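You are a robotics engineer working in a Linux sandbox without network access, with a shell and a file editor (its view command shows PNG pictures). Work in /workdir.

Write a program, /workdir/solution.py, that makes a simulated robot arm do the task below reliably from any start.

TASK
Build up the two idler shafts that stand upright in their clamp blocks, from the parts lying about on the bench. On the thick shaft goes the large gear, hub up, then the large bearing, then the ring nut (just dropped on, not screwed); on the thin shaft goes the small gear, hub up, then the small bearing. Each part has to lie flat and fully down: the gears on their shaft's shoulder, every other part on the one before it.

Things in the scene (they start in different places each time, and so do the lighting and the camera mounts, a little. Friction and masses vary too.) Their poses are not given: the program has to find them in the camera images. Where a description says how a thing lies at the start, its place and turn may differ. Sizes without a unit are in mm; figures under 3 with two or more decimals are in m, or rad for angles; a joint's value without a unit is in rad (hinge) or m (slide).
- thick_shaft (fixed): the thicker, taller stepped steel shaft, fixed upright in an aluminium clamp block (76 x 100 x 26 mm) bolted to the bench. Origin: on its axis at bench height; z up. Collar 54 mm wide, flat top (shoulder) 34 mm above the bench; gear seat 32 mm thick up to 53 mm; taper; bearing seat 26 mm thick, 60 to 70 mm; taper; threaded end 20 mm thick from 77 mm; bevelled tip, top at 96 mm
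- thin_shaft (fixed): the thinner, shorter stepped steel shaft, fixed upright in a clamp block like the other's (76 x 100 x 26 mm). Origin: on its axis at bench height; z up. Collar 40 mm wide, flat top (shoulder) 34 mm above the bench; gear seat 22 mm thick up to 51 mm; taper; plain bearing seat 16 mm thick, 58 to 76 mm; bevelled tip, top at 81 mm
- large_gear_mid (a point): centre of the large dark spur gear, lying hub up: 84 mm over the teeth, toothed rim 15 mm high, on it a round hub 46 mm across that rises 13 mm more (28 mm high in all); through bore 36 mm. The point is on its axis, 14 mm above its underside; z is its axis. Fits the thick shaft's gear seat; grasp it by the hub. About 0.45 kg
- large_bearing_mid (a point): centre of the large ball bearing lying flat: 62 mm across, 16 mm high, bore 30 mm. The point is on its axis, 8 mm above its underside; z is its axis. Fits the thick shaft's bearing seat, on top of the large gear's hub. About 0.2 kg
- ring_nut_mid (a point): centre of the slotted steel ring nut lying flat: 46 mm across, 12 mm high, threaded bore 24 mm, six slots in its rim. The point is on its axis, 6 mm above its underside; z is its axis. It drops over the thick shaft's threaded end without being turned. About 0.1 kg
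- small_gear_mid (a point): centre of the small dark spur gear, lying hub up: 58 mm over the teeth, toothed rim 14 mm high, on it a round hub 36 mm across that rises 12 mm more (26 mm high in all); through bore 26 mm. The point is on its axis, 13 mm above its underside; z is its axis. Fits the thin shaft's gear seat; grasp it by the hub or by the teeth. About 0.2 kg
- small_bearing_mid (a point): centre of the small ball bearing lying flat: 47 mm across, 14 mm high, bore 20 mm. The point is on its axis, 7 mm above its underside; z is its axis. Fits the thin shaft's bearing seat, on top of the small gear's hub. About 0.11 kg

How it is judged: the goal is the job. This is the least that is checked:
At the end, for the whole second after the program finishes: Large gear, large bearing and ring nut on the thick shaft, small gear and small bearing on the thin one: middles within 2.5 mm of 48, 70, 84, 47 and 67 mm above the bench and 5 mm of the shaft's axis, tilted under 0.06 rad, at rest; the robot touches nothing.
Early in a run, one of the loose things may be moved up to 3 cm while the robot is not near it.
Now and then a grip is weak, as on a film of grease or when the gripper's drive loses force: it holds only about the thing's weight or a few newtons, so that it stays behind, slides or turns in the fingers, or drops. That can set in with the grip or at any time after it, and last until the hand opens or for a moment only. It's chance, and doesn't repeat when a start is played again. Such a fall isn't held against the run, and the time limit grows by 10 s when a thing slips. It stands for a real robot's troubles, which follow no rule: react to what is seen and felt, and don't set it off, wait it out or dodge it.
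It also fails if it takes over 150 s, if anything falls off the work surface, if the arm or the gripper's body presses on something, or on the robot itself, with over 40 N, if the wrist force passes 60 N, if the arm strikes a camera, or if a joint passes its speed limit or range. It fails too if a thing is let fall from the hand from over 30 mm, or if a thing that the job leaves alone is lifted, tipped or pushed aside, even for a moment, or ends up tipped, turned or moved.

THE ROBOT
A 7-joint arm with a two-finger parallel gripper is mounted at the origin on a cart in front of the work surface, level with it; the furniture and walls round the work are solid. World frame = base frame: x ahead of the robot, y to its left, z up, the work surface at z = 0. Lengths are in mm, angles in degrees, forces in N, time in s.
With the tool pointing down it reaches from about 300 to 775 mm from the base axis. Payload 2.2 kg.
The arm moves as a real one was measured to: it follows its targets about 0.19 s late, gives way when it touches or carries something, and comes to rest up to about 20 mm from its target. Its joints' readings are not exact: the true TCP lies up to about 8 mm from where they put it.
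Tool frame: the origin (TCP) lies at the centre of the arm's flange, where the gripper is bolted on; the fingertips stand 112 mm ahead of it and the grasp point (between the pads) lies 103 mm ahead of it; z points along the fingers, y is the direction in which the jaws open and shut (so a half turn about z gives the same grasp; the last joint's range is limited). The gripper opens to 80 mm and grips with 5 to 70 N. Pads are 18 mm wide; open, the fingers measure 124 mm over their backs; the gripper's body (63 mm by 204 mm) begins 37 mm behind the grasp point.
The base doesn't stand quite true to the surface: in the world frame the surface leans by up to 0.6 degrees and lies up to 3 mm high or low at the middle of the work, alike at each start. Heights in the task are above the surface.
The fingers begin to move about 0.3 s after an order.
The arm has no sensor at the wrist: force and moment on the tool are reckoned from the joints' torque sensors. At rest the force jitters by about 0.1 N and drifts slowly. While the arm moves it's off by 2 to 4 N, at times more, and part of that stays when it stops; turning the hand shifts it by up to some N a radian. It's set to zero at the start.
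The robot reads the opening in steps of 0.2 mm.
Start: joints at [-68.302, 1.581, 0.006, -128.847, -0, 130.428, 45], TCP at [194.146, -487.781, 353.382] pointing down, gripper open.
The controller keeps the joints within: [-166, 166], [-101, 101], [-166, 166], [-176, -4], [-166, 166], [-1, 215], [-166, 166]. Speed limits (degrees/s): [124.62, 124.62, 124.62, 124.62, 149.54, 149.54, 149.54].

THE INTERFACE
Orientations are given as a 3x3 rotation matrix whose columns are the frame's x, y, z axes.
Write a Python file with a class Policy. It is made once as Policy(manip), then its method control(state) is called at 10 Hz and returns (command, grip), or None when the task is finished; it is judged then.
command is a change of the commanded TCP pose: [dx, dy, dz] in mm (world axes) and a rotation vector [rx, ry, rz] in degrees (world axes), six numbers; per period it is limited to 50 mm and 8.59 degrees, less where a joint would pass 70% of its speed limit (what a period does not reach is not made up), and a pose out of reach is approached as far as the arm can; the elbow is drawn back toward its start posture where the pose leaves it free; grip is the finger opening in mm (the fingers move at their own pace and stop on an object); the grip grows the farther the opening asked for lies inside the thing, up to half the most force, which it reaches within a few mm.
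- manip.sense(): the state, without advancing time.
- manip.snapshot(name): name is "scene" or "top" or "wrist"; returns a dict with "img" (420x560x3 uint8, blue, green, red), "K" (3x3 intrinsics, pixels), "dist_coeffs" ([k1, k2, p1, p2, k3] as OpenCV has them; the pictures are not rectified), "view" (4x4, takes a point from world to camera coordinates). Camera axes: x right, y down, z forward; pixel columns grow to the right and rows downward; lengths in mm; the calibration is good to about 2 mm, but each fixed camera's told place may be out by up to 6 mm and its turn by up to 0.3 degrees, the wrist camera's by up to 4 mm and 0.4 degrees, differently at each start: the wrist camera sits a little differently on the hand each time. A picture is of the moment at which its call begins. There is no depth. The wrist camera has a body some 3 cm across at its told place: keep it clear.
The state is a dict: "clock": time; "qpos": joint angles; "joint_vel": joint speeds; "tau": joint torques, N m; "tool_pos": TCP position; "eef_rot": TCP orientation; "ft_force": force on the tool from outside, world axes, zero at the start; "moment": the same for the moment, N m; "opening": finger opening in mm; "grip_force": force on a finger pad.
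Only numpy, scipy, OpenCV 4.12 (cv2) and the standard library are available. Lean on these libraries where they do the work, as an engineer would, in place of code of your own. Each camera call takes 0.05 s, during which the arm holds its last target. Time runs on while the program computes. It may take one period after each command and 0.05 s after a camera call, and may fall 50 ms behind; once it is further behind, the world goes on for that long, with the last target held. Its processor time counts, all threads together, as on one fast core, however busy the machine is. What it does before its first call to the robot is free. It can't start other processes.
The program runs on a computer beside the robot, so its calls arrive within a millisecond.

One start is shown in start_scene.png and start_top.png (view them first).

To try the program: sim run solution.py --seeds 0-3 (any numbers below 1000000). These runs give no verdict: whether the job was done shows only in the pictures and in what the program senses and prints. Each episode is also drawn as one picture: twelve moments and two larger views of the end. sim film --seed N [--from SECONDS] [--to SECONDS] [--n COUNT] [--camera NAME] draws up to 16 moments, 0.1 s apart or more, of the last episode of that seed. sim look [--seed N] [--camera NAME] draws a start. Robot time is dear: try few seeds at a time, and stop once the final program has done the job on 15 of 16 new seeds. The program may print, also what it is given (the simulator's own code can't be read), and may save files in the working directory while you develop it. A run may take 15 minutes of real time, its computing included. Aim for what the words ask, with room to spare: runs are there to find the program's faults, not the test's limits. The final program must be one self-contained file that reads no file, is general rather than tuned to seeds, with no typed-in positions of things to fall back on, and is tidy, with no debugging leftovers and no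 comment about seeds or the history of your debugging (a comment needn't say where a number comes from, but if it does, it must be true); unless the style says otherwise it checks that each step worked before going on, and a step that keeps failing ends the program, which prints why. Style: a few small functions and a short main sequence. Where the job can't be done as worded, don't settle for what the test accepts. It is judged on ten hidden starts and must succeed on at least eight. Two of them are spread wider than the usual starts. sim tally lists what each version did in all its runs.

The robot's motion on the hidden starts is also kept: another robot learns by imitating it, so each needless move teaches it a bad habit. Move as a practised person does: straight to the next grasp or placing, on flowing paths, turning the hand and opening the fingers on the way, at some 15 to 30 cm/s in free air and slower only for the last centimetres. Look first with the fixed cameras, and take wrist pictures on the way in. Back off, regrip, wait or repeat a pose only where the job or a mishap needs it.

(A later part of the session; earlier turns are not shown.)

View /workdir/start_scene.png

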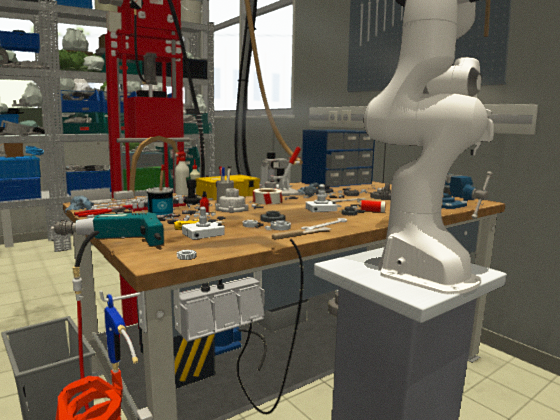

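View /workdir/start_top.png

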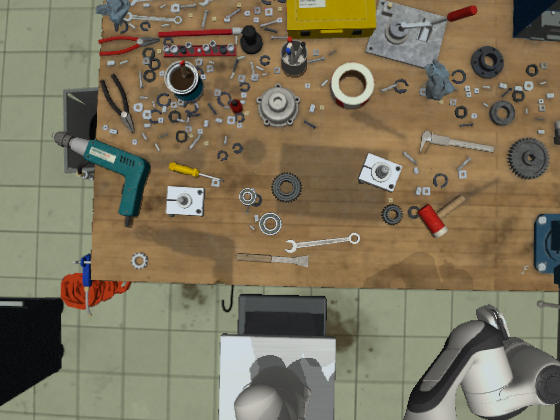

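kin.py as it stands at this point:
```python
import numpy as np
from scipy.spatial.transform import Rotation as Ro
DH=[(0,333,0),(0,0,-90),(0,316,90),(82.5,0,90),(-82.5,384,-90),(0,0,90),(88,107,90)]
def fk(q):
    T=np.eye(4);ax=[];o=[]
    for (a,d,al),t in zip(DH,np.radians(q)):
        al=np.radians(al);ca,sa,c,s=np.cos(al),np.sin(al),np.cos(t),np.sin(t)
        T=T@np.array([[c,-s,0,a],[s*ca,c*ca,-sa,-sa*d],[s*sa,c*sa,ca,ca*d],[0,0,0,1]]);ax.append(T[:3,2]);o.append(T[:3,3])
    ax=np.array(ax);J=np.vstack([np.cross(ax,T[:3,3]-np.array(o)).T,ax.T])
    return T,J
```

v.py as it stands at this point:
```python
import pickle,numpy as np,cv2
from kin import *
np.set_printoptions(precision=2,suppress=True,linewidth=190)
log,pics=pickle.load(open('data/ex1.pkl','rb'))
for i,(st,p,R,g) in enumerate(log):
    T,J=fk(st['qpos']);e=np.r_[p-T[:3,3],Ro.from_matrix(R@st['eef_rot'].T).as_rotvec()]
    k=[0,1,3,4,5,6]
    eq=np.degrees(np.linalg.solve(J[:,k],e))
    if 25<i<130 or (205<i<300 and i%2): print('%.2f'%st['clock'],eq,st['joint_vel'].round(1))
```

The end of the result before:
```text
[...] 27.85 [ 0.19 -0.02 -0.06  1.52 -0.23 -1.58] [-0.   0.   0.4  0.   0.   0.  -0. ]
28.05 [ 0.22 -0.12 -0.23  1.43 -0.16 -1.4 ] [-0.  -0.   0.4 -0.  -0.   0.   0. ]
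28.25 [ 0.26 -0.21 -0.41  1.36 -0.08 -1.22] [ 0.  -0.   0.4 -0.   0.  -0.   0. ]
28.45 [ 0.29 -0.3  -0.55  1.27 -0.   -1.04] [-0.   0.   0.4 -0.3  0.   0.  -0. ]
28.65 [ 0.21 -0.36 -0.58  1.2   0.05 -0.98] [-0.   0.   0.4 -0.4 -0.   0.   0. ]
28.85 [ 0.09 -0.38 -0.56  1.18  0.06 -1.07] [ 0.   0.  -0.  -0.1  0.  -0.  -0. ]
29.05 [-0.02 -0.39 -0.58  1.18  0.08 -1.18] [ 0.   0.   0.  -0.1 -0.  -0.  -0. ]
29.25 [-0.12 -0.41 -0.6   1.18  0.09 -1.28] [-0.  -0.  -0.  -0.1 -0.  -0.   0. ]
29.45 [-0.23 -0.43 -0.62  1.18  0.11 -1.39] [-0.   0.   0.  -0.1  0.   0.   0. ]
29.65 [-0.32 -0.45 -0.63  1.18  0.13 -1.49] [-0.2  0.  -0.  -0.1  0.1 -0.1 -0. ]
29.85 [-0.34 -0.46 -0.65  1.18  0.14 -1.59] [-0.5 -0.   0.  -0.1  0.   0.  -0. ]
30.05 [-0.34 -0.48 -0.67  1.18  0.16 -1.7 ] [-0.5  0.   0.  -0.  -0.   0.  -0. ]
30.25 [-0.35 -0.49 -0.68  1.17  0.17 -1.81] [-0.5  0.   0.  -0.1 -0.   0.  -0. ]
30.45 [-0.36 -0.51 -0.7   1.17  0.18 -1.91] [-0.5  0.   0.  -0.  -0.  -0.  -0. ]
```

```bash
cd /workdir; cat > v.py <<'E'
import pickle,numpy as np,cv2
from kin import *
np.set_printoptions(precision=3,suppress=True,linewidth=190)
log,pics=pickle.load(open('data/ex1.pkl','rb'))
Rz=Ro.from_euler('z',-45,degrees=True).as_matrix()
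T0=fk([-68.302, 1.581, 0.006, -128.847, -0, 130.428, 45])[0]
dp=T0[:3,3]-log[0][1];dR=T0[:3,:3]@Rz@log[0][2].T
E=[];V=[];t=[];M=[]
R0=log[0][2]
for i,(st,p,R,g) in enumerate(log[:300]):
    p=p+dp;R=R@R0.T@dR@R0
    q=st['qpos'].copy();k=[0,1,3,4,5,6]
    for it in range(4):
        T,J=fk(q);e=np.r_[p-T[:3,3],Ro.from_matrix(R@(T[:3,:3]@Rz).T).as_rotvec()]
        q[k]+=np.degrees(np.linalg.solve(J[:,k],e))
    T,J=fk(st['qpos']);M.append(np.linalg.solve(J[:,k],J))
    E.append((q-st['qpos'])[k]);V.append(st['joint_vel']);t.append(st['clock'])
E=np.array(E);V=np.array(V);A=np.gradient(V,t,axis=0);M=np.array(M)
for n,j in enumerate(k):
    ok=abs(V[:,j])>.3
    X=np.c_[V[:,j],A[:,j],np.sign(V[:,j]),np.ones(len(V)),M[:,n,2]*V[:,2],M[:,n,2]*np.tanh(V[:,2]/.3)]
    c=np.linalg.lstsq(X[ok],E[ok,n],rcond=None)[0];print(j+1,c,(X@c-E[:,n])[ok].std(),np.percentile(E[abs(V[:,j])<.1,n],[3,97]))
E
python3 v.py
```

```text
1 [0.148 0.025 0.326 0.099 0.16  0.265] 0.1536393733160185 [-0.904  0.473]
2 [  0.212   0.026   1.445  -0.984   1.381 -12.644] 0.5262728442640963 [-2.07   0.498]
4 [ 0.255  0.026  0.812 -0.142 -8.88  29.816] 0.7133067595875906 [-1.692  1.488]
5 [ 0.071  0.002  1.271 -0.199 -0.06   0.785] 0.43104925236562874 [-1.218  2.447]
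6 [ 0.18   0.019  1.533 -0.629  1.597  5.326] 0.3771728819328237 [-2.126  0.92 ]
7 [ 0.199  0.014  1.332 -0.145  0.116 -0.281] 0.33509027767040056 [-2.917  1.775]
```

```bash
cd /workdir; cat > v.py <<'E'
import pickle,numpy as np,cv2
log,pics=pickle.load(open('data/ex1.pkl','rb'))
def crop(i,x,y,w,gain): return cv2.resize(cv2.convertScaleAbs(pics[i][2]['img'][y:y+w,x:x+w],alpha=gain,beta=-25*gain),(600,600),interpolation=cv2.INTER_CUBIC)
a=[crop(10,220,140,230,4),crop(6,250,170,170,4),crop(4,270,190,140,2.2),crop(1,260,175,180,2.2),crop(2,240,140,160,1.8),crop(8,240,130,170,1.6)]
cv2.imwrite('pics/a.png',np.vstack([np.hstack(a[:3]),np.hstack(a[3:])]))
ims=[]
for i in range(8):
    d=pickle.load(open(f'data/s{i}.pkl','rb'));im=d['wrist']['img']
    ims.append(cv2.resize(im[310:420,100:560],None,fx=2,fy=2,interpolation=cv2.INTER_CUBIC))
cv2.imwrite('pics/b.png',np.vstack([np.hstack(ims[2*i:2*i+2]) for i in range(4)]))
E
python3 v.py
```

View /workdir/pics/a.png

View /workdir/pics/b.png

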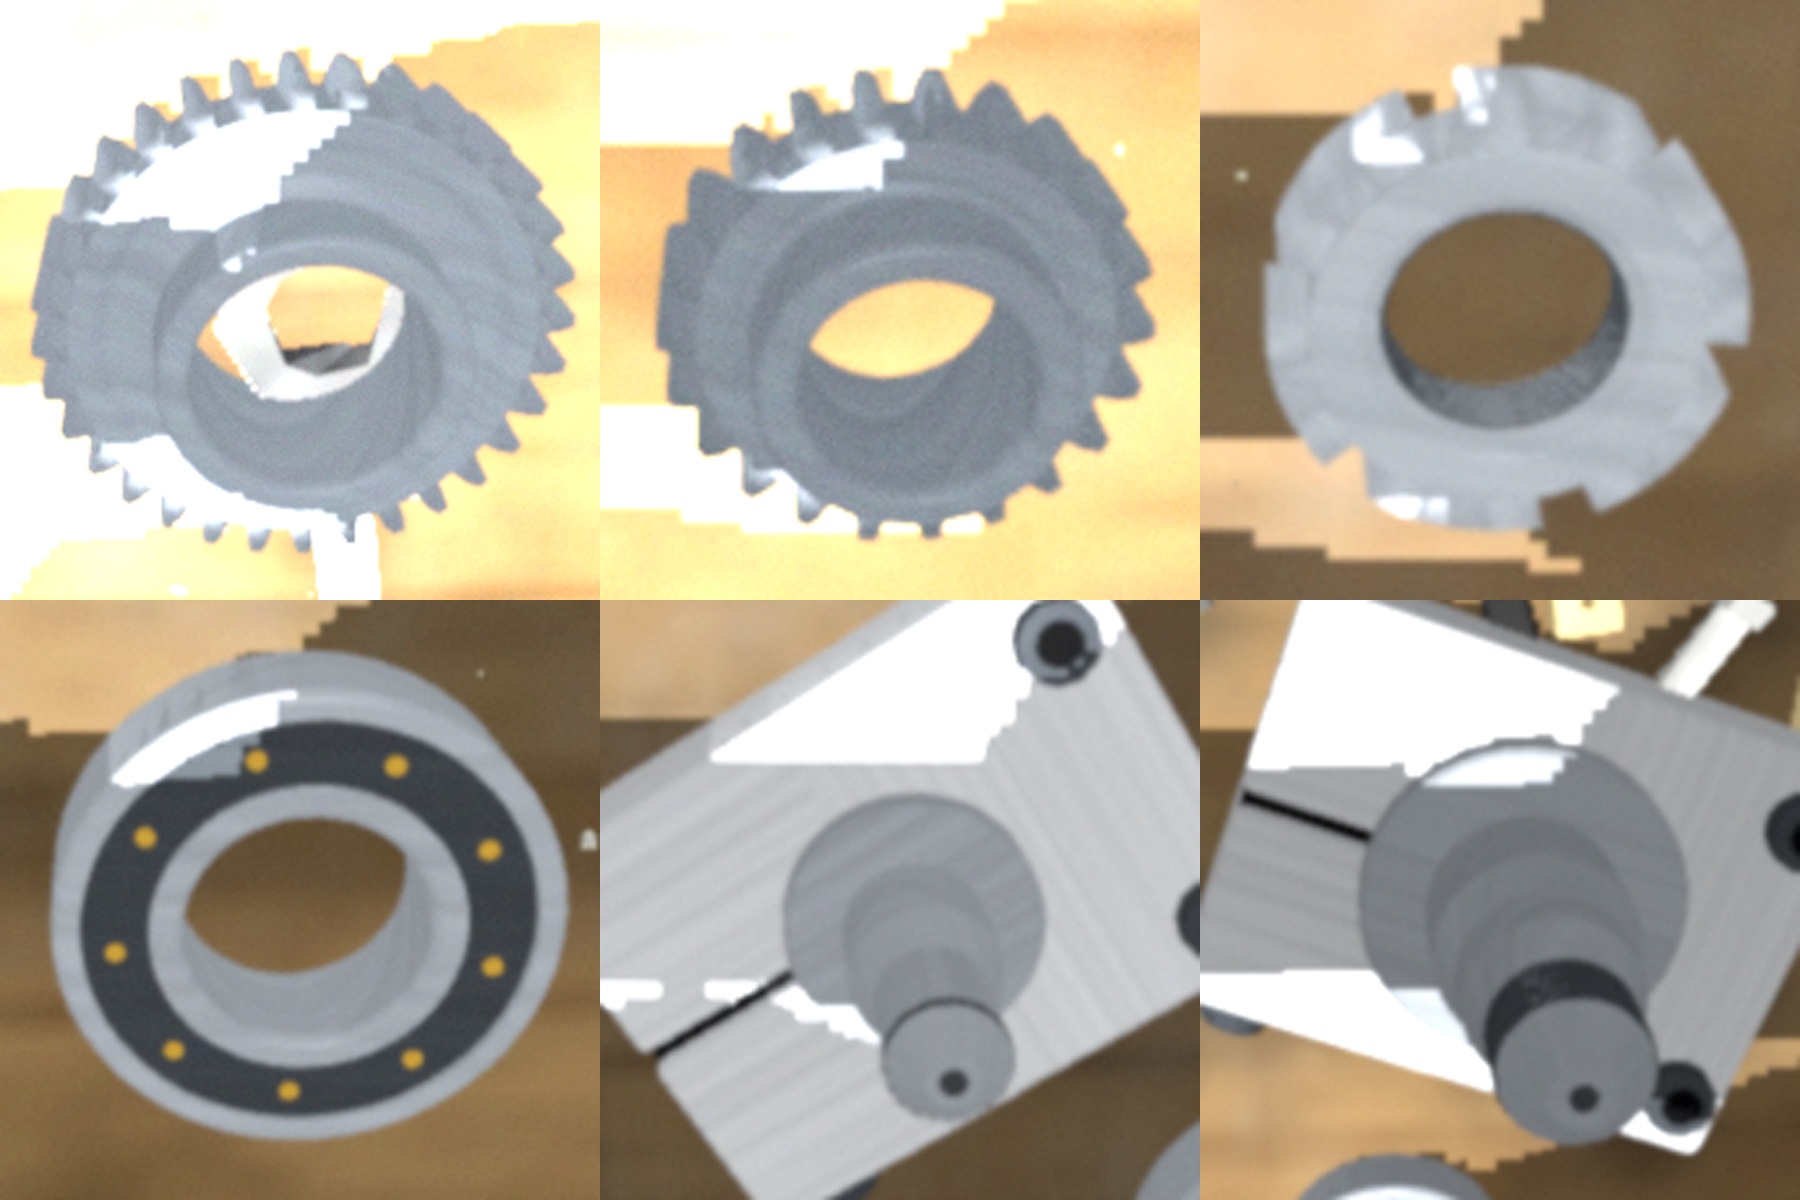

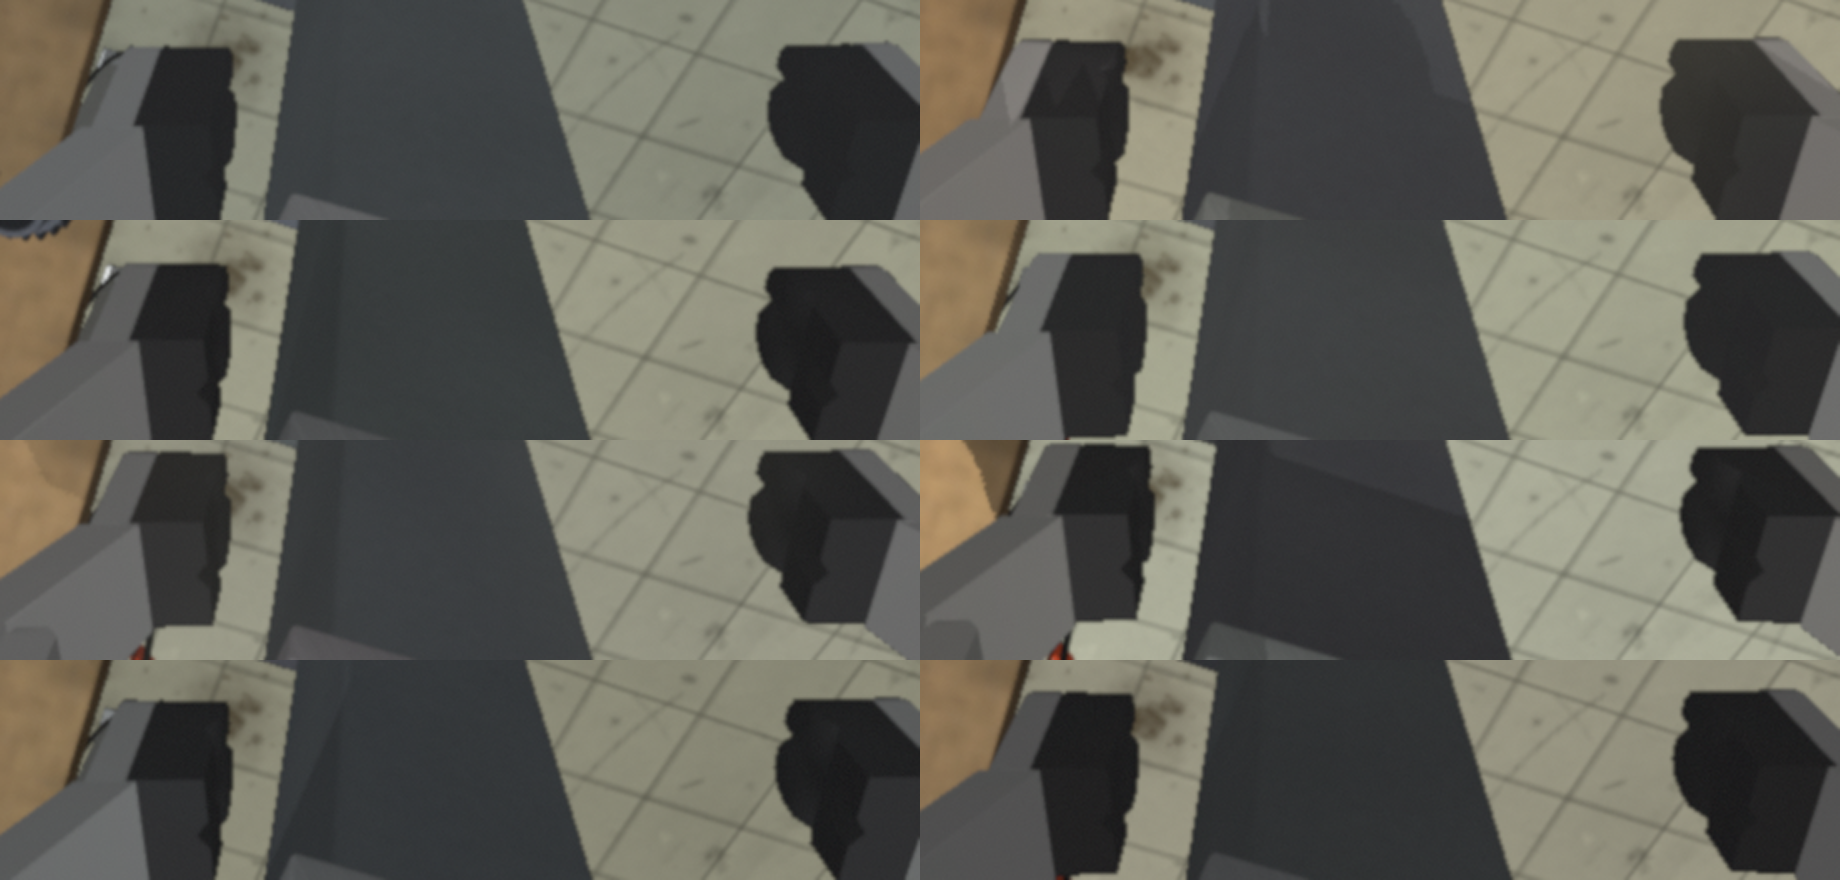

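```bash
cd /workdir; cat > vis.py <<'E'
from dataclasses import dataclass
from itertools import permutations

import cv2
import numpy as np
from scipy.optimize import linear_sum_assignment
from scipy.spatial.transform import Rotation

cv2.setNumThreads(1)

# ---------------------------------------------------------------- the things


@dataclass(eq=False)
class Thing:
    """A stack of cylinders on an upright axis; `pose` is that of its foot in the world."""
    name: str
    steps: list            # (radius, bottom, top) of each cylinder
    marks: list = ()       # (radius, height) of further circles that show as edges
    bore: float = 0.0      # radius
    kind: str = "shaft"
    shaft: object = None   # the shaft a part goes on,
    seat: float = 0.0      # the height of its underside there,
    tips: float = 3.0      # and the height above its underside of the fingertips that hold it
    pose: object = None

    @property
    def radius(self):
        return self.steps[0][0]

    @property
    def height(self):
        return self.steps[-1][2]

    @property
    def width(self):
        """Of a part, where it is gripped."""
        return 2 * self.steps[-1][0]


def make_things():
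    thick = Thing("thick shaft", [(27, 26, 34), (16, 34, 53), (13, 60, 70), (10, 77, 93)], [(1.8, 96)])
    thin = Thing("thin shaft", [(20, 26, 34), (11, 34, 51), (8, 58, 77)], [(1.8, 81)])
    parts = [
        Thing("large gear", [(42, 0, 15), (23, 15, 28)], [], 18, "gear", thick, 34, 19),
        Thing("large bearing", [(31, 0, 16)], [(27.2, 16), (19.2, 16)], 15, "bearing", thick, 62, 4),
        Thing("ring nut", [(23, 0, 10)], [], 12, "nut", thick, 78, 3),
        Thing("small gear", [(29, 0, 14), (18, 14, 26)], [], 13, "gear", thin, 34, 17),
        Thing("small bearing", [(23.5, 0, 14)], [(20.3, 14), (13.5, 14)], 10, "bearing", thin, 60, 3),
    ]
    return [thick, thin], parts


BLOCK = np.array([38.0, 50.0, 26.0])   # half width, half length, height


def frame(position, rotvec=(0, 0, 0)):
    pose = np.eye(4)
    pose[:3, :3] = Rotation.from_rotvec(rotvec).as_matrix()
    pose[:3, 3] = position
    return pose


def apply(pose, points):
    return points @ pose[:3, :3].T + pose[:3, 3]


def sample(image, pixels):
    flat = pixels.reshape(len(pixels), -1, 2).astype(np.float32)
    values = cv2.remap(image, flat, None, cv2.INTER_LINEAR, borderMode=cv2.BORDER_REPLICATE)
    return values.reshape(pixels.shape[:-1] + image.shape[2:])


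def disc(size):
    return cv2.getStructuringElement(cv2.MORPH_ELLIPSE, (int(size) | 1,) * 2)


class Picture:
    def __init__(self, shot, view=None):
        self.image, self.K, self.k1 = shot["img"], shot["K"], shot["dist_coeffs"][0]
        self.view = shot["view"] if view is None else view
        self.eye = np.linalg.inv(self.view)[:3, 3]
        # Channels: brightness, and warmth (red less blue), which tells wood from metal.
        self.tones = cv2.transform(self.image.astype(np.float32), np.array([[1 / 3] * 3, [-1, 0, 1]]))
        self.free = np.full(self.image.shape[:2], 255, np.uint8)

    def project(self, points):
        local = apply(self.view, points)
        ray = local[..., :2] / np.maximum(local[..., 2:], 1)
        ray = ray * (1 + self.k1 * np.minimum((ray ** 2).sum(-1, keepdims=True), 2))
        return ray * self.K.diagonal()[:2] + self.K[:2, 2]

    def hide(self, points):
        cv2.fillConvexPoly(self.free, cv2.convexHull(self.project(points).astype(np.int32)), 0)

    def shows(self, points):
        pixels = self.project(points)
        inside = ((pixels > 5) & (pixels < np.array(self.free.shape[::-1]) - 6)).all(-1)
        return inside & (sample(self.free, pixels) > 254)


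def greyness(tones):
    return np.clip((0.36 - tones[..., 1] / (tones[..., 0] + 5)) / 0.3, 0, 1)


def circle(radius, height, count=None):
    angle = np.linspace(0, 2 * np.pi, count or int(12 + 2 * radius), endpoint=False)
    return np.c_[radius * np.cos(angle), radius * np.sin(angle), np.full(len(angle), height)]


def line(start, end, count):
    points = np.linspace(start, end, count + 2)
    return np.c_[points[1:-1], np.tile(points[1] - points[0], (count, 1)), np.zeros(count)]


def covered(points, eye, things):
    """Which points the cylinders of `things`, given as (thing, lift), hide from the eye."""
    hidden = np.zeros(len(points), bool)
    for thing, lift in things:
        for radius, bottom, top in thing.steps:
            rise = np.linspace(np.maximum(bottom + lift, points[:, 2] + 1.5), top + lift, 5) - points[:, 2]
            ray = points[:, :2] + (eye - points)[:, :2] * (rise / (eye[2] - points[:, 2]))[..., None]
            off = np.linalg.norm(ray, axis=-1)
            hidden |= ((off < radius) & (off > thing.bore)).any(0) & (points[:, 2] + 1 < top + lift)
    return hidden


def outline(thing, eye, others=()):
    """The edges seen from `eye`, in the thing's frame: rows of point, tangent, is-toothed."""
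    circles = [(r, z) for r, *ends in thing.steps for z in ends] + list(thing.marks)
    if thing.bore:
        circles += [(thing.bore, 0), (thing.bore, thing.height)]
    rows = []
    for radius, height in circles:
        points = circle(radius, height)
        toothed = thing.kind == "gear" and radius == thing.radius
        if toothed and height:
            points = points[points[:, :2] @ eye[:2] < radius ** 2]
        rows.append(np.c_[points, np.cross([0, 0, 1], points), np.full(len(points), toothed)])
    if thing.kind == "shaft":
        corners = BLOCK * [[1, 1, 1], [-1, 1, 1], [-1, -1, 1], [1, -1, 1]]
        for a, b in zip(corners, np.roll(corners, 1, 0)):
            out = (a + b)[:2] / 2
            drop = [1, 1, (eye[:2] - out) @ out < 0]
            rows.append(line(a * drop, b * drop, 30))
    rows = np.vstack(rows)
    return rows[~covered(rows[:, :3], eye, [(thing, 0), *others])]


def grid(reach, step, depth=0):
    side, up = np.arange(-reach, reach + 0.01, step), np.arange(-depth, depth + 0.01, step)
    return np.stack(np.meshgrid(side, side, up), -1).reshape(-1, 3)


def edge_geometry(picture, pose, edges):
    """Pixels and unit normals of the edge points, and pixel motion per mm or rad of the pose."""
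    points = edges[:, :3]
    pixels = picture.project(apply(pose, points))
    slope = np.stack([picture.project(apply(pose, points + e)) - pixels for e in np.eye(3)], -1)
    along = np.einsum("nij,nj->ni", slope, edges[:, 3:6])
    normals = along[:, ::-1] * [1, -1] / np.linalg.norm(along, axis=1, keepdims=True)
    return pixels, normals, np.concatenate([slope, np.cross(points[:, None], slope)], -1)


def search(picture, pose, edges, shifts, blur):
    """The best of the shifted poses, by the contrast across the edges; shadows on wood don't count."""
    pixels, normals, slope = edge_geometry(picture, pose, edges)
    tones = cv2.GaussianBlur(picture.tones, (0, 0), blur)
    grey = greyness(tones)
    both = cv2.merge([np.log(tones[..., 0] + 10), grey])
    dx, dy = (cv2.Sobel(both, -1, *order, scale=blur / 8) for order in ((1, 0), (0, 1)))
    dx[..., 0] *= grey
    dy[..., 0] *= grey
    places = pixels[:, None] + shifts @ slope[:, :, :3].transpose(0, 2, 1)
    g = sample(cv2.merge([dx, dy]), places)
    nx, ny = normals.T[:, :, None].astype(np.float32)
    across = abs(g[..., 0] * nx + g[..., 2] * ny) + abs(g[..., 1] * nx + g[..., 3] * ny)
    along = abs(g[..., 0] * ny - g[..., 2] * nx) + abs(g[..., 1] * ny - g[..., 3] * nx)
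    score = ((across - along) / (across + along + 0.06)).mean(0)
    return pose @ frame(shifts[score.argmax()])


def refine(picture, pose, edges, spread):
    """Pull the edges on to the picture's. Gives the pose and the share of edge points that match."""
    toothed = edges[:, 6] > 0
    smooth = picture.tones
    if toothed.any():
        gap = 9 * picture.K[0, 0] / apply(picture.view, pose[:3, 3])[2]
        smooth = cv2.morphologyEx(picture.tones, cv2.MORPH_OPEN, disc(gap))
    moved = np.zeros(6)
    for reach in (6, 4, 3):
        pixels, normals, slope = edge_geometry(picture, pose @ frame(moved[:3], moved[3:]), edges)
        offsets = np.arange(-reach - 1, reach + 1.1, 0.5)
        places = pixels[:, None] + offsets[:, None] * normals[:, None]
        profile = np.where(toothed[:, None, None], sample(smooth, places), sample(picture.tones, places))
        contrast = np.linalg.norm(profile[:, 4:] - profile[:, :-4], axis=-1)
        offsets = offsets[2:-2]
        peak = 1 + (contrast * np.exp(-(offsets / reach) ** 2))[:, 1:-1].argmax(1)
        before, top, after = (contrast[np.arange(len(peak)), peak + k] for k in (-1, 0, 1))
        miss = offsets[peak] + np.clip(0.25 * (after - before) / np.maximum(2 * top - before - after, 1e-3), -1, 1)
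        clear = top ** 2 / (top ** 2 + 36)
        rows = np.einsum("ni,nij->nj", normals, slope) * spread
        step = np.zeros(6)
        for scale in np.geomspace(reach / 2, 0.6, 4):
            weight = 0.2 * clear / (1 + ((miss - rows @ step) / scale) ** 2) ** 2
            known = moved / np.maximum(spread, 1e-9)
            step = np.linalg.solve((rows.T * weight) @ rows + np.eye(6), (rows.T * weight) @ miss - known)
        moved += step * spread
    match = np.mean((abs(miss - rows @ step) < 1) & (top > 4))
    return pose @ frame(moved[:3], moved[3:]), match


def locate(picture, thing, pose, reach, spread, others=()):
    """Fit a thing within `reach` mm of `pose`. Gives its pose and the match, 0 if it is out of sight."""
    def edges_in_view():
        edges = outline(thing, apply(np.linalg.inv(pose), picture.eye), others)
        shown = picture.shows(apply(pose, edges[:, :3]))
        return edges[shown], shown.mean()

    edges, share = edges_in_view()
    if share < 0.3:
        return pose, 0.0
    pixel = apply(picture.view, pose[:3, 3])[2] / picture.K[0, 0]
    if reach:
        step = max(reach / 18, 1.0)
        pose = search(picture, pose, edges[::2], grid(reach, step), max(1.0, 0.7 * step / pixel))
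        edges, share = edges_in_view()
        if share < 0.3:
            return pose, 0.0
    return refine(picture, pose, edges, np.array(spread, float))


# ---------------------------------------------------------------- the bench from above

CELL = 2.0
BENCH = np.dstack(np.meshgrid(np.arange(180, 900, CELL), np.arange(-760, 760, CELL), indexing="ij"))
IN_REACH = (np.linalg.norm(BENCH, axis=-1) < 790) & (BENCH[..., 0] > 290)


def plan_view(picture, height):
    return sample(picture.tones, picture.project(np.dstack([BENCH, np.full(IN_REACH.shape, height)])))


def likeness(image, pattern):
    pattern = cv2.GaussianBlur(pattern.astype(np.float32), (0, 0), 0.8)
    pad = [len(pattern) // 2] * 4
    return cv2.matchTemplate(cv2.copyMakeBorder(image, *pad, cv2.BORDER_REPLICATE), pattern, cv2.TM_CCOEFF_NORMED)


def patch(radius):
    side = CELL * np.arange(-int(radius / CELL), int(radius / CELL) + 1)
    return np.meshgrid(side, side, indexing="ij")


def part_likeness(plan, part):
    """How much each place of the plan view looks like the part, in outline and in shade."""
    r = np.hypot(*patch(part.radius + 6))
    metal = (r > part.bore) & (r < part.radius - (2 if part.kind != "bearing" else 0))
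    shade = np.where(metal, -1.0 if part.kind == "gear" else 1.0, 0)
    if part.kind == "bearing":
        shade[(r < part.marks[0][0]) & (r > part.marks[1][0])] = -0.7
    return (likeness(greyness(plan), metal) + likeness(plan[..., 0].copy(), shade)) / 2


def peaks(score, count, apart):
    score, found = np.where(IN_REACH, score, -1), []
    for _ in range(count):
        found.append(np.unravel_index(score.argmax(), score.shape))
        cv2.circle(score, tuple(map(int, found[-1][::-1])), int(apart / CELL), -1, -1)
    return found


def find_parts(picture, parts):
    plan = plan_view(picture, 13)
    scores = np.array([part_likeness(plan, part) for part in parts])
    places = peaks(scores.max(0), len(parts) + 3, 40)
    near = np.array([cv2.dilate(score, disc(5)) for score in scores])
    table = np.array([near[:, i, j] for i, j in places]).T
    if DEBUG: print(table.round(2))
    for k, n in zip(*linear_sum_assignment(-table)):
        parts[k].pose = frame([*BENCH[places[n]], 0])


def find_shafts(picture, shafts):
    plan = plan_view(picture, BLOCK[2])
    bright = greyness(plan) * np.minimum(plan[..., 0], 1.3 * np.median(plan[IN_REACH, 0]))
    x, y = patch(70)
    turns = np.radians(np.arange(0, 180, 10))
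    scores = np.array([likeness(bright, (abs(x * np.cos(a) + y * np.sin(a)) < BLOCK[0])
                                & (abs(y * np.cos(a) - x * np.sin(a)) < BLOCK[1])) for a in turns])
    places = peaks(scores.max(0), 3, 100)
    if DEBUG: print([scores.max(0)[p] for p in places])
    blocks = [frame([*BENCH[i, j], 0], [0, 0, turns[scores[:, i, j].argmax()]]) for i, j in places[:2]]
    fits = [[locate(picture, shaft, block, 0, [4, 4, 0, 0, 0, 0.1]) for block in blocks] for shaft in shafts]
    if DEBUG: print(np.round([[f[1] for f in r] for r in fits],2))
    for k, n in zip(*linear_sum_assignment([[-match for _, match in row] for row in fits])):
        shafts[k].pose = fits[k][n][0]
DEBUG=1
E
cat > t_top.py <<'E'
import pickle,time,sys
from vis import *
np.set_printoptions(precision=2,suppress=True,linewidth=190)
for i in range(16):
    d=pickle.load(open(f'data/s{i}.pkl','rb'));S,P=make_things();t=time.time()
    pic=Picture(d['top']);find_parts(pic,P);t1=time.time();find_shafts(pic,S)
    print(i,'%.2f %.2f'%(t1-t,time.time()-t1),[(x.name,int((600-x.pose[1,3])/1.25+960*(i%2)),int((800-x.pose[0,3])/1.25+480*(i//2%2))) for x in S+P])
E
python3 t_top.py
```

```text
[[ 0.05  0.19  0.34 -0.02 -0.02  0.66  0.03  0.  ]
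 [ 0.37  0.84  0.38  0.03 -0.05  0.32  0.27  0.01]
 [ 0.88  0.28  0.16  0.69  0.68 -0.05  0.51  0.64]
 [ 0.09  0.3   0.83  0.19 -0.09  0.25  0.21 -0.12]
 [ 0.31  0.07  0.42  0.49  0.    0.03  0.66  0.49]]
[np.float32(1.0), np.float32(1.0), np.float32(0.945569)]
[[0.38 0.3 ]
 [0.35 0.39]]
0 0.13 0.15 [('thick shaft', 949, 343), ('thin shaft', 974, 266), ('large gear', 419, 214), ('large bearing', 657, 252), ('ring nut', 515, 140), ('small gear', 483, 294), ('small bearing', 246, 182)]
[[ 0.29  0.07  0.81  0.17  0.07  0.02  0.01  0.65]
 [ 0.36  0.39  0.3   0.76  0.23  0.   -0.01  0.02]
 [ 0.13  0.86 -0.14  0.23  0.49  0.2   0.24 -0.  ]
 [ 0.87  0.16  0.28  0.31  0.28  0.67  0.66  0.14]
 [ 0.43  0.29  0.    0.16  0.68  0.31  0.02  0.04]]
[np.float32(1.0), np.float32(1.0), np.float32(1.0)]
[[0.27 0.42]
 [0.25 0.36]]
1 0.10 0.14 [('thick shaft', 1894, 347), ('thin shaft', 1530, 350), ('large gear', 1750, 340), ('large bearing', 1336, 211), ('ring nut', 1590, 204), ('small gear', 1177, 360), ('small bearing', 1424, 161)]
[[ 0.06  0.33  0.7   0.23 -0.06  0.01 -0.08  0.01]
 [ 0.4   0.38  0.31  0.67  0.02  0.33  0.37  0.28]
 [ 0.88  0.22 -0.17  0.26  0.66  0.21  0.35  0.41]
 [ 0.13  0.8   0.24  0.15 -0.01  0.66  0.66  0.28]
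 [ 0.29  0.35 -0.07  0.13  0.5   0.02  0.18  0.64]]
[np.float32(1.0), np.float32(1.0), np.float32(0.9024114)]
[[0.25 0.36]
 [0.22 0.41]]
2 0.08 0.14 [('thick shaft', 184, 822), ('thin shaft', 928, 765), ('large gear', 542, 662), ('large bearing', 236, 710), ('ring nut', 636, 696), ('small gear', 712, 849), ('small bearing', 400, 736)]
[[ 0.33  0.77  0.07  0.09  0.17  0.53 -0.08 -0.09]
 [ 0.38  0.3   0.29  0.25  0.72  0.49  0.04  0.02]
 [ 0.17 -0.07  0.76  0.39  0.31 -0.09  0.67  0.67]
 [ 0.83  0.23  0.08  0.36  0.27  0.69 -0.13 -0.17]
 [ 0.44 -0.01  0.32  0.74  0.17  0.23  0.06  0.09]]
[np.float32(1.0), np.float32(1.0), np.float32(0.94085974)]
[[0.49 0.42]
 [0.37 0.4 ]]
3 0.08 0.14 [('thick shaft', 1913, 824), ('thin shaft', 1921, 744), ('large gear', 1212, 731), ('large bearing', 1377, 670), ('ring nut', 1302, 675), ('small gear', 1484, 745), ('small bearing', 1664, 748)]
[[ 0.09  0.21  0.34  0.78  0.1  -0.11 -0.02 -0.01]
 [ 0.41  0.81  0.37  0.3   0.24  0.02  0.49  0.04]
 [ 0.85  0.28  0.22 -0.16  0.32  0.71  0.7   0.66]
 [ 0.16  0.26  0.8   0.25  0.42  0.3   0.31  0.22]
 [ 0.29  0.14  0.4  -0.01  0.76  0.01  0.48  0.03]]
[np.float32(1.0), np.float32(1.0), np.float32(0.96609616)]
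[[0.33 0.43]
 [0.28 0.38]]
4 0.08 0.14 [('thick shaft', 926, 309), ('thin shaft', 724, 347), ('large gear', 257, 200), ('large bearing', 310, 302), ('ring nut', 529, 118), ('small gear', 491, 192), ('small bearing', 636, 315)]
[[ 0.08  0.84  0.33  0.35  0.06  0.67  0.03  0.43]
 [ 0.39  0.31  0.36  0.76  0.21  0.37  0.01  0.46]
 [ 0.88 -0.11  0.16  0.24  0.45  0.5  -0.06 -0.1 ]
 [ 0.12  0.26  0.84  0.37  0.26  0.56  0.66  0.66]
 [ 0.3  -0.03  0.45  0.22  0.72  0.51  0.23  0.03]]
[np.float32(1.0), np.float32(1.0), np.float32(1.0)]
[[0.43 0.32]
 [0.34 0.35]]
5 0.08 0.13 [('thick shaft', 1907, 346), ('thin shaft', 1823, 345), ('large gear', 1523, 99), ('large bearing', 1609, 320), ('ring nut', 1579, 227), ('small gear', 1265, 248), ('small bearing', 1232, 331)]
[[ 0.08  0.87  0.32  0.21  0.05  0.5   0.01 -0.02]
 [ 0.42  0.32  0.35  0.78  0.19  0.42  0.24  0.5 ]
 [ 0.88 -0.12  0.21  0.24  0.43 -0.07 -0.13  0.66]
 [ 0.14  0.21  0.81  0.3   0.24  0.67  0.66  0.4 ]
 [ 0.29 -0.13  0.47  0.16  0.76  0.01  0.    0.21]]
[np.float32(1.0), np.float32(1.0), np.float32(0.9616144)]
[[0.29 0.35]
 [0.37 0.33]]
6 0.12 0.21 [('thick shaft', 948, 745), ('thin shaft', 939, 825), ('large gear', 480, 769), ('large bearing', 488, 619), ('ring nut', 622, 788), ('small gear', 292, 755), ('small bearing', 384, 700)]
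[[ 0.05  0.31  0.31  0.78 -0.    0.67  0.6   0.01]
 [ 0.41  0.81  0.31  0.3   0.23  0.12  0.08  0.49]
 [ 0.87  0.22  0.18 -0.19  0.42  0.37  0.42 -0.11]
 [ 0.13  0.39  0.78  0.28  0.32  0.53  0.65  0.65]
 [ 0.27  0.14  0.42 -0.02  0.75  0.53  0.49  0.07]]
[np.float32(1.0), np.float32(1.0), np.float32(0.9560996)]
[[0.34 0.39]
 [0.36 0.35]]
7 0.11 0.18 [('thick shaft', 1935, 754), ('thin shaft', 1895, 823), ('large gear', 1641, 684), ('large bearing', 1566, 774), ('ring nut', 1420, 758), ('small gear', 1393, 649), ('small bearing', 1260, 734)]
[[ 0.03  0.83  0.32  0.21  0.1   0.66 -0.01  0.64]
 [ 0.38  0.31  0.34  0.79  0.23  0.47  0.01  0.02]
 [ 0.88 -0.12  0.18  0.23  0.4   0.08  0.65 -0.06]
 [ 0.09  0.2   0.81  0.32  0.38  0.02 -0.14  0.16]
 [ 0.3  -0.09  0.45  0.13  0.76  0.03  0.13  0.03]]
[np.float32(1.0), np.float32(1.0), np.float32(1.0)]
[[0.27 0.3 ]
 [0.29 0.41]]
8 0.07 0.13 [('thick shaft', 854, 349), ('thin shaft', 293, 343), ('large gear', 640, 288), ('large bearing', 345, 208), ('ring nut', 526, 182), ('small gear', 212, 324), ('small bearing', 721, 356)]
[[ 0.34  0.02  0.82  0.2   0.06  0.44  0.44 -0.13]
 [ 0.36  0.41  0.3   0.76  0.22  0.03  0.52 -0.02]
 [ 0.14  0.85 -0.13  0.26  0.42  0.66  0.32  0.63]
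 [ 0.85  0.14  0.24  0.26  0.34  0.23  0.64 -0.08]
 [ 0.43  0.29 -0.04  0.16  0.72  0.47  0.05  0.52]]
[np.float32(1.0), np.float32(1.0), np.float32(1.0)]
[[0.44 0.31]
 [0.34 0.28]]
9 0.08 0.14 [('thick shaft', 1907, 340), ('thin shaft', 1759, 340), ('large gear', 1289, 332), ('large bearing', 1212, 259), ('ring nut', 1553, 262), ('small gear', 1603, 307), ('small bearing', 1417, 96)]
[[ 0.07  0.13  0.4   0.74  0.05  0.66  0.02  0.3 ]
 [ 0.38  0.79  0.32  0.32  0.17  0.5   0.02  0.49]
 [ 0.87  0.26  0.14 -0.12 -0.09  0.15  0.66  0.43]
 [ 0.12  0.23  0.75  0.23  0.69  0.52 -0.04  0.65]
 [ 0.27  0.12  0.42  0.02  0.03  0.52  0.46  0.45]]
[np.float32(1.0), np.float32(1.0), np.float32(1.0)]
[[0.19 0.29]
 [0.19 0.28]]
10 0.07 0.13 [('thick shaft', 873, 810), ('thin shaft', 169, 826), ('large gear', 254, 737), ('large bearing', 470, 689), ('ring nut', 492, 617), ('small gear', 788, 728), ('small bearing', 937, 811)]
[[ 0.06  0.24  0.77  0.09  0.46 -0.01 -0.09 -0.04]
 [ 0.34  0.77  0.3   0.21  0.34  0.01  0.51  0.04]
 [ 0.87  0.28 -0.12  0.5   0.23  0.65  0.61  0.61]
 [ 0.12  0.26  0.2   0.26  0.69  0.25 -0.05  0.01]
 [ 0.28  0.12 -0.04  0.7   0.33  0.01  0.31  0.51]]
[np.float32(1.0), np.float32(0.95507735), np.float32(0.89160544)]
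[[0.21 0.53]
 [0.26 0.58]]
11 0.08 0.13 [('thick shaft', 1738, 832), ('thin shaft', 1637, 649), ('large gear', 1582, 780), ('large bearing', 1177, 809), ('ring nut', 1526, 678), ('small gear', 1750, 734), ('small bearing', 1316, 792)]
[[-0.04  0.18  0.76  0.34  0.03 -0.06  0.66  0.62]
 [ 0.35  0.84  0.31  0.36  0.18  0.04  0.17  0.34]
 [ 0.86  0.29 -0.16  0.26  0.51  0.68  0.36 -0.02]
 [ 0.06  0.27  0.22  0.76  0.2  -0.12  0.65  0.65]
 [ 0.26  0.14 -0.06  0.42  0.76  0.48  0.52  0.47]]
[np.float32(1.0), np.float32(1.0), np.float32(0.91985816)]
[[0.31 0.29]
 [0.3  0.3 ]]
12 0.08 0.13 [('thick shaft', 839, 343), ('thin shaft', 757, 346), ('large gear', 649, 283), ('large bearing', 308, 288), ('ring nut', 448, 257), ('small gear', 508, 236), ('small bearing', 396, 171)]
[[ 0.06  0.34  0.17  0.07  0.69 -0.03  0.03  0.61]
 [ 0.36  0.37  0.78  0.25  0.33  0.04  0.   -0.01]
 [ 0.84  0.15  0.28  0.49 -0.15  0.66 -0.11 -0.03]
 [ 0.14  0.8   0.22  0.22  0.18 -0.12  0.62  0.15]
 [ 0.34  0.43  0.19  0.72 -0.09  0.02  0.02  0.02]]
[np.float32(1.0), np.float32(1.0), np.float32(0.9529689)]
[[0.23 0.37]
 [0.3  0.41]]
13 0.07 0.13 [('thick shaft', 1930, 287), ('thin shaft', 1838, 341), ('large gear', 1433, 198), ('large bearing', 1177, 214), ('ring nut', 1667, 227), ('small gear', 1428, 296), ('small bearing', 1481, 107)]
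[[ 0.82  0.37  0.23  0.03  0.07 -0.09 -0.02  0.66]
 [ 0.29  0.39  0.8   0.35  0.26  0.02  0.49 -0.01]
 [-0.15  0.22  0.21  0.79  0.32 -0.07  0.67  0.03]
 [ 0.28  0.81  0.37  0.13  0.38  0.68  0.16  0.11]
 [ 0.    0.37  0.16  0.26  0.76  0.06  0.17  0.02]]
[np.float32(1.0), np.float32(1.0), np.float32(1.0)]
[[0.25 0.44]
 [0.26 0.43]]
14 0.08 0.13 [('thick shaft', 928, 826), ('thin shaft', 162, 828), ('large gear', 251, 800), ('large bearing', 561, 764), ('ring nut', 764, 723), ('small gear', 492, 680), ('small bearing', 542, 556)]
[[ 0.07  0.34  0.79  0.06  0.24 -0.04  0.05  0.52]
 [ 0.36  0.33  0.31  0.25  0.76  0.36  0.07  0.47]
 [ 0.89  0.17 -0.1   0.42  0.24  0.69  0.68 -0.05]
 [ 0.08  0.81  0.21  0.36  0.3   0.27  0.25  0.68]
 [ 0.3   0.45 -0.08  0.78  0.17  0.43  0.41  0.27]]
[np.float32(1.0), np.float32(1.0), np.float32(1.0)]
[[0.38 0.33]
 [0.33 0.32]]
15 0.08 0.13 [('thick shaft', 1904, 825), ('thin shaft', 1704, 825), ('large gear', 1278, 694), ('large bearing', 1640, 732), ('ring nut', 1480, 700), ('small gear', 1152, 793), ('small bearing', 1428, 584)]
```

```bash
cd /workdir; python3 - <<'E'
s=open('vis.py').read()
a=s.index('def likeness');b=s.index('def patch')
s=s[:a]+'''def likeness(image, pattern, floor):
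    """Normalised correlation, in which contrast well under `floor` counts for little."""
    pattern = cv2.GaussianBlur(pattern.astype(np.float32), (0, 0), 0.8)
    pattern = (pattern - pattern.mean()) / pattern.std() / pattern.size
    variance = cv2.blur(image ** 2, pattern.shape) - cv2.blur(image, pattern.shape) ** 2
    return cv2.filter2D(image, -1, pattern) / np.sqrt(variance + floor ** 2)


'''+s[b:]
s=s.replace("return (likeness(greyness(plan), metal) + likeness(plan[..., 0].copy(), shade)) / 2","return np.minimum(likeness(greyness(plan), metal, 0.15), 0.15 + likeness(np.log(plan[..., 0] + 10), shade, 0.08))")
s=s.replace("< BLOCK[1])) for a","< BLOCK[1]), 20) for a")
s=s.replace("if DEBUG: print(table.round(2))","if DEBUG: r,c=linear_sum_assignment(-table);t=table.copy();t[r,c]=0;print(table[r,c],t.max(1),np.delete(table,c,1).max(1))")
s=s.replace("print([scores.max(0)[p] for p in places])","print(np.array([scores.max(0)[p] for p in places]))")
open('vis.py','w').write(s)
E
python3 t_top.py
```

```text
[0.61 0.85 0.81 0.82 0.57] [0.48 0.4  0.52 0.43 0.56] [0.48 0.2  0.52 0.14 0.56]
[0.9  0.83 0.75]
[[0.57 0.64]
 [0.76 0.5 ]]
0 0.21 0.49 [('thick shaft', 264, 112), ('thin shaft', 584, 184), ('large gear', 420, 216), ('large bearing', 657, 252), ('ring nut', 515, 140), ('small gear', 484, 294), ('small bearing', 827, 166)]
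[0.78 0.7  0.83 0.89 0.58] [0.31 0.39 0.5  0.51 0.54] [0.31 0.26 0.5  0.51 0.54]
[0.91 0.78 0.75]
[[0.58 0.45]
 [0.5  0.65]]
1 0.20 0.47 [('thick shaft', 1583, 98), ('thin shaft', 1301, 93), ('large gear', 1748, 340), ('large bearing', 1334, 211), ('ring nut', 1588, 206), ('small gear', 1177, 360), ('small bearing', 1780, 171)]
[0.62 0.54 0.84 0.78 0.6 ] [0.45 0.39 0.5  0.43 0.53] [0.45 0.26 0.5  0.2  0.53]
[0.86 0.79 0.74]
[[0.49 0.58]
 [0.6  0.45]]
2 0.21 0.47 [('thick shaft', 305, 579), ('thin shaft', 731, 673), ('large gear', 545, 664), ('large bearing', 236, 710), ('ring nut', 636, 696), ('small gear', 713, 849), ('small bearing', 827, 643)]
[0.69 0.7  0.76 0.79 0.65] [0.34 0.33 0.53 0.49 0.58] [0.34 0.23 0.53 0.49 0.58]
[0.9  0.78 0.75]
[[0.63 0.41]
 [0.57 0.75]]
3 0.21 0.36 [('thick shaft', 1571, 620), ('thin shaft', 1306, 582), ('large gear', 1214, 731), ('large bearing', 1377, 670), ('ring nut', 1302, 675), ('small gear', 1484, 745), ('small bearing', 1664, 748)]
[0.71 0.76 0.83 0.73 0.64] [0.49 0.38 0.5  0.41 0.6 ] [0.49 0.15 0.5  0.41 0.6 ]
[0.93 0.85 0.75]
[[0.36 0.59]
 [0.58 0.56]]
4 0.15 0.33 [('thick shaft', 383, 163), ('thin shaft', 622, 210), ('large gear', 259, 200), ('large bearing', 310, 302), ('ring nut', 529, 118), ('small gear', 491, 192), ('small bearing', 636, 315)]
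[0.83 0.67 0.85 0.86 0.64] [0.49 0.38 0.47 0.51 0.28] [0.49 0.26 0.47 0.51 0.18]
[0.9  0.9  0.75]
[[0.53 0.56]
 [0.45 0.68]]
5 0.15 0.35 [('thick shaft', 1645, 125), ('thin shaft', 1341, 133), ('large gear', 1521, 100), ('large bearing', 1611, 320), ('ring nut', 1579, 227), ('small gear', 1265, 248), ('small bearing', 1232, 331)]
[0.87 0.73 0.86 0.79 0.7 ] [0.49 0.38 0.51 0.41 0.58] [0.49 0.18 0.51 0.41 0.58]
[0.91 0.85 0.73]
[[0.54 0.59]
 [0.57 0.59]]
6 0.16 0.36 [('thick shaft', 298, 577), ('thin shaft', 635, 642), ('large gear', 480, 769), ('large bearing', 488, 617), ('ring nut', 622, 788), ('small gear', 294, 756), ('small bearing', 384, 700)]
[0.71 0.75 0.86 0.78 0.64] [0.49 0.36 0.51 0.49 0.26] [0.49 0.24 0.51 0.49 0.17]
[0.9  0.83 0.73]
[[0.76 0.44]
 [0.57 0.65]]
7 0.16 0.35 [('thick shaft', 1501, 693), ('thin shaft', 1288, 613), ('large gear', 1640, 684), ('large bearing', 1566, 774), ('ring nut', 1420, 758), ('small gear', 1393, 649), ('small bearing', 1260, 734)]
[0.81 0.8  0.84 0.82 0.71] [0.49 0.39 0.5  0.48 0.3 ] [0.49 0.24 0.5  0.48 0.17]
[0.93 0.86 0.76]
[[0.39 0.54]
 [0.66 0.44]]
8 0.16 0.35 [('thick shaft', 244, 117), ('thin shaft', 676, 177), ('large gear', 638, 288), ('large bearing', 345, 208), ('ring nut', 526, 182), ('small gear', 214, 324), ('small bearing', 721, 356)]
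[0.77 0.71 0.85 0.86 0.65] [0.49 0.37 0.53 0.43 0.6 ] [0.49 0.18 0.53 0.43 0.6 ]
[0.92 0.87 0.73]
[[0.54 0.4 ]
 [0.49 0.67]]
9 0.15 0.34 [('thick shaft', 1569, 91), ('thin shaft', 1247, 122), ('large gear', 1291, 332), ('large bearing', 1212, 259), ('ring nut', 1553, 262), ('small gear', 1603, 308), ('small bearing', 1417, 96)]
[0.59 0.73 0.82 0.75 0.55] [0.49 0.4  0.52 0.52 0.33] [0.49 0.24 0.52 0.52 0.15]
[0.89 0.83 0.75]
[[0.73 0.37]
 [0.61 0.66]]
10 0.15 0.35 [('thick shaft', 398, 614), ('thin shaft', 738, 641), ('large gear', 256, 737), ('large bearing', 470, 689), ('ring nut', 491, 617), ('small gear', 787, 728), ('small bearing', 825, 648)]
[0.73 0.73 0.82 0.71 0.59] [0.48 0.37 0.51 0.44 0.57] [0.48 0.18 0.51 0.44 0.57]
[0.91 0.85 0.74]
[[0.53 0.61]
 [0.58 0.49]]
11 0.15 0.35 [('thick shaft', 1349, 690), ('thin shaft', 1637, 649), ('large gear', 1582, 784), ('large bearing', 1177, 809), ('ring nut', 1526, 680), ('small gear', 1750, 736), ('small bearing', 1316, 792)]
[0.69 0.84 0.81 0.69 0.67] [0.49 0.36 0.51 0.51 0.24] [0.49 0.25 0.51 0.51 0.15]
[0.88 0.87 0.75]
[[0.55 0.39]
 [0.47 0.7 ]]
12 0.16 0.36 [('thick shaft', 724, 219), ('thin shaft', 273, 104), ('large gear', 648, 283), ('large bearing', 308, 288), ('ring nut', 448, 257), ('small gear', 507, 236), ('small bearing', 396, 171)]
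[0.51 0.75 0.81 0.74 0.63] [0.49 0.39 0.51 0.49 0.25] [0.49 0.23 0.51 0.49 0.15]
[0.91 0.85 0.74]
[[0.65 0.41]
 [0.6  0.72]]
13 0.16 0.36 [('thick shaft', 1600, 113), ('thin shaft', 1247, 100), ('large gear', 1435, 200), ('large bearing', 1176, 214), ('ring nut', 1667, 227), ('small gear', 1427, 294), ('small bearing', 1481, 107)]
[0.82 0.77 0.76 0.77 0.73] [0.34 0.34 0.51 0.51 0.58] [0.34 0.24 0.51 0.51 0.58]
[0.91 0.88 0.75]
[[0.6  0.51]
 [0.6  0.76]]
14 0.16 0.34 [('thick shaft', 633, 611), ('thin shaft', 360, 678), ('large gear', 252, 800), ('large bearing', 561, 764), ('ring nut', 763, 723), ('small gear', 491, 678), ('small bearing', 542, 556)]
[0.8  0.65 0.86 0.83 0.66] [0.32 0.37 0.52 0.5  0.55] [0.32 0.24 0.52 0.5  0.55]
[0.93 0.84 0.75]
[[0.41 0.59]
 [0.57 0.64]]
15 0.17 0.36 [('thick shaft', 1275, 582), ('thin shaft', 1562, 575), ('large gear', 1278, 696), ('large bearing', 1640, 732), ('ring nut', 1480, 700), ('small gear', 1152, 792), ('small bearing', 1428, 584)]
```

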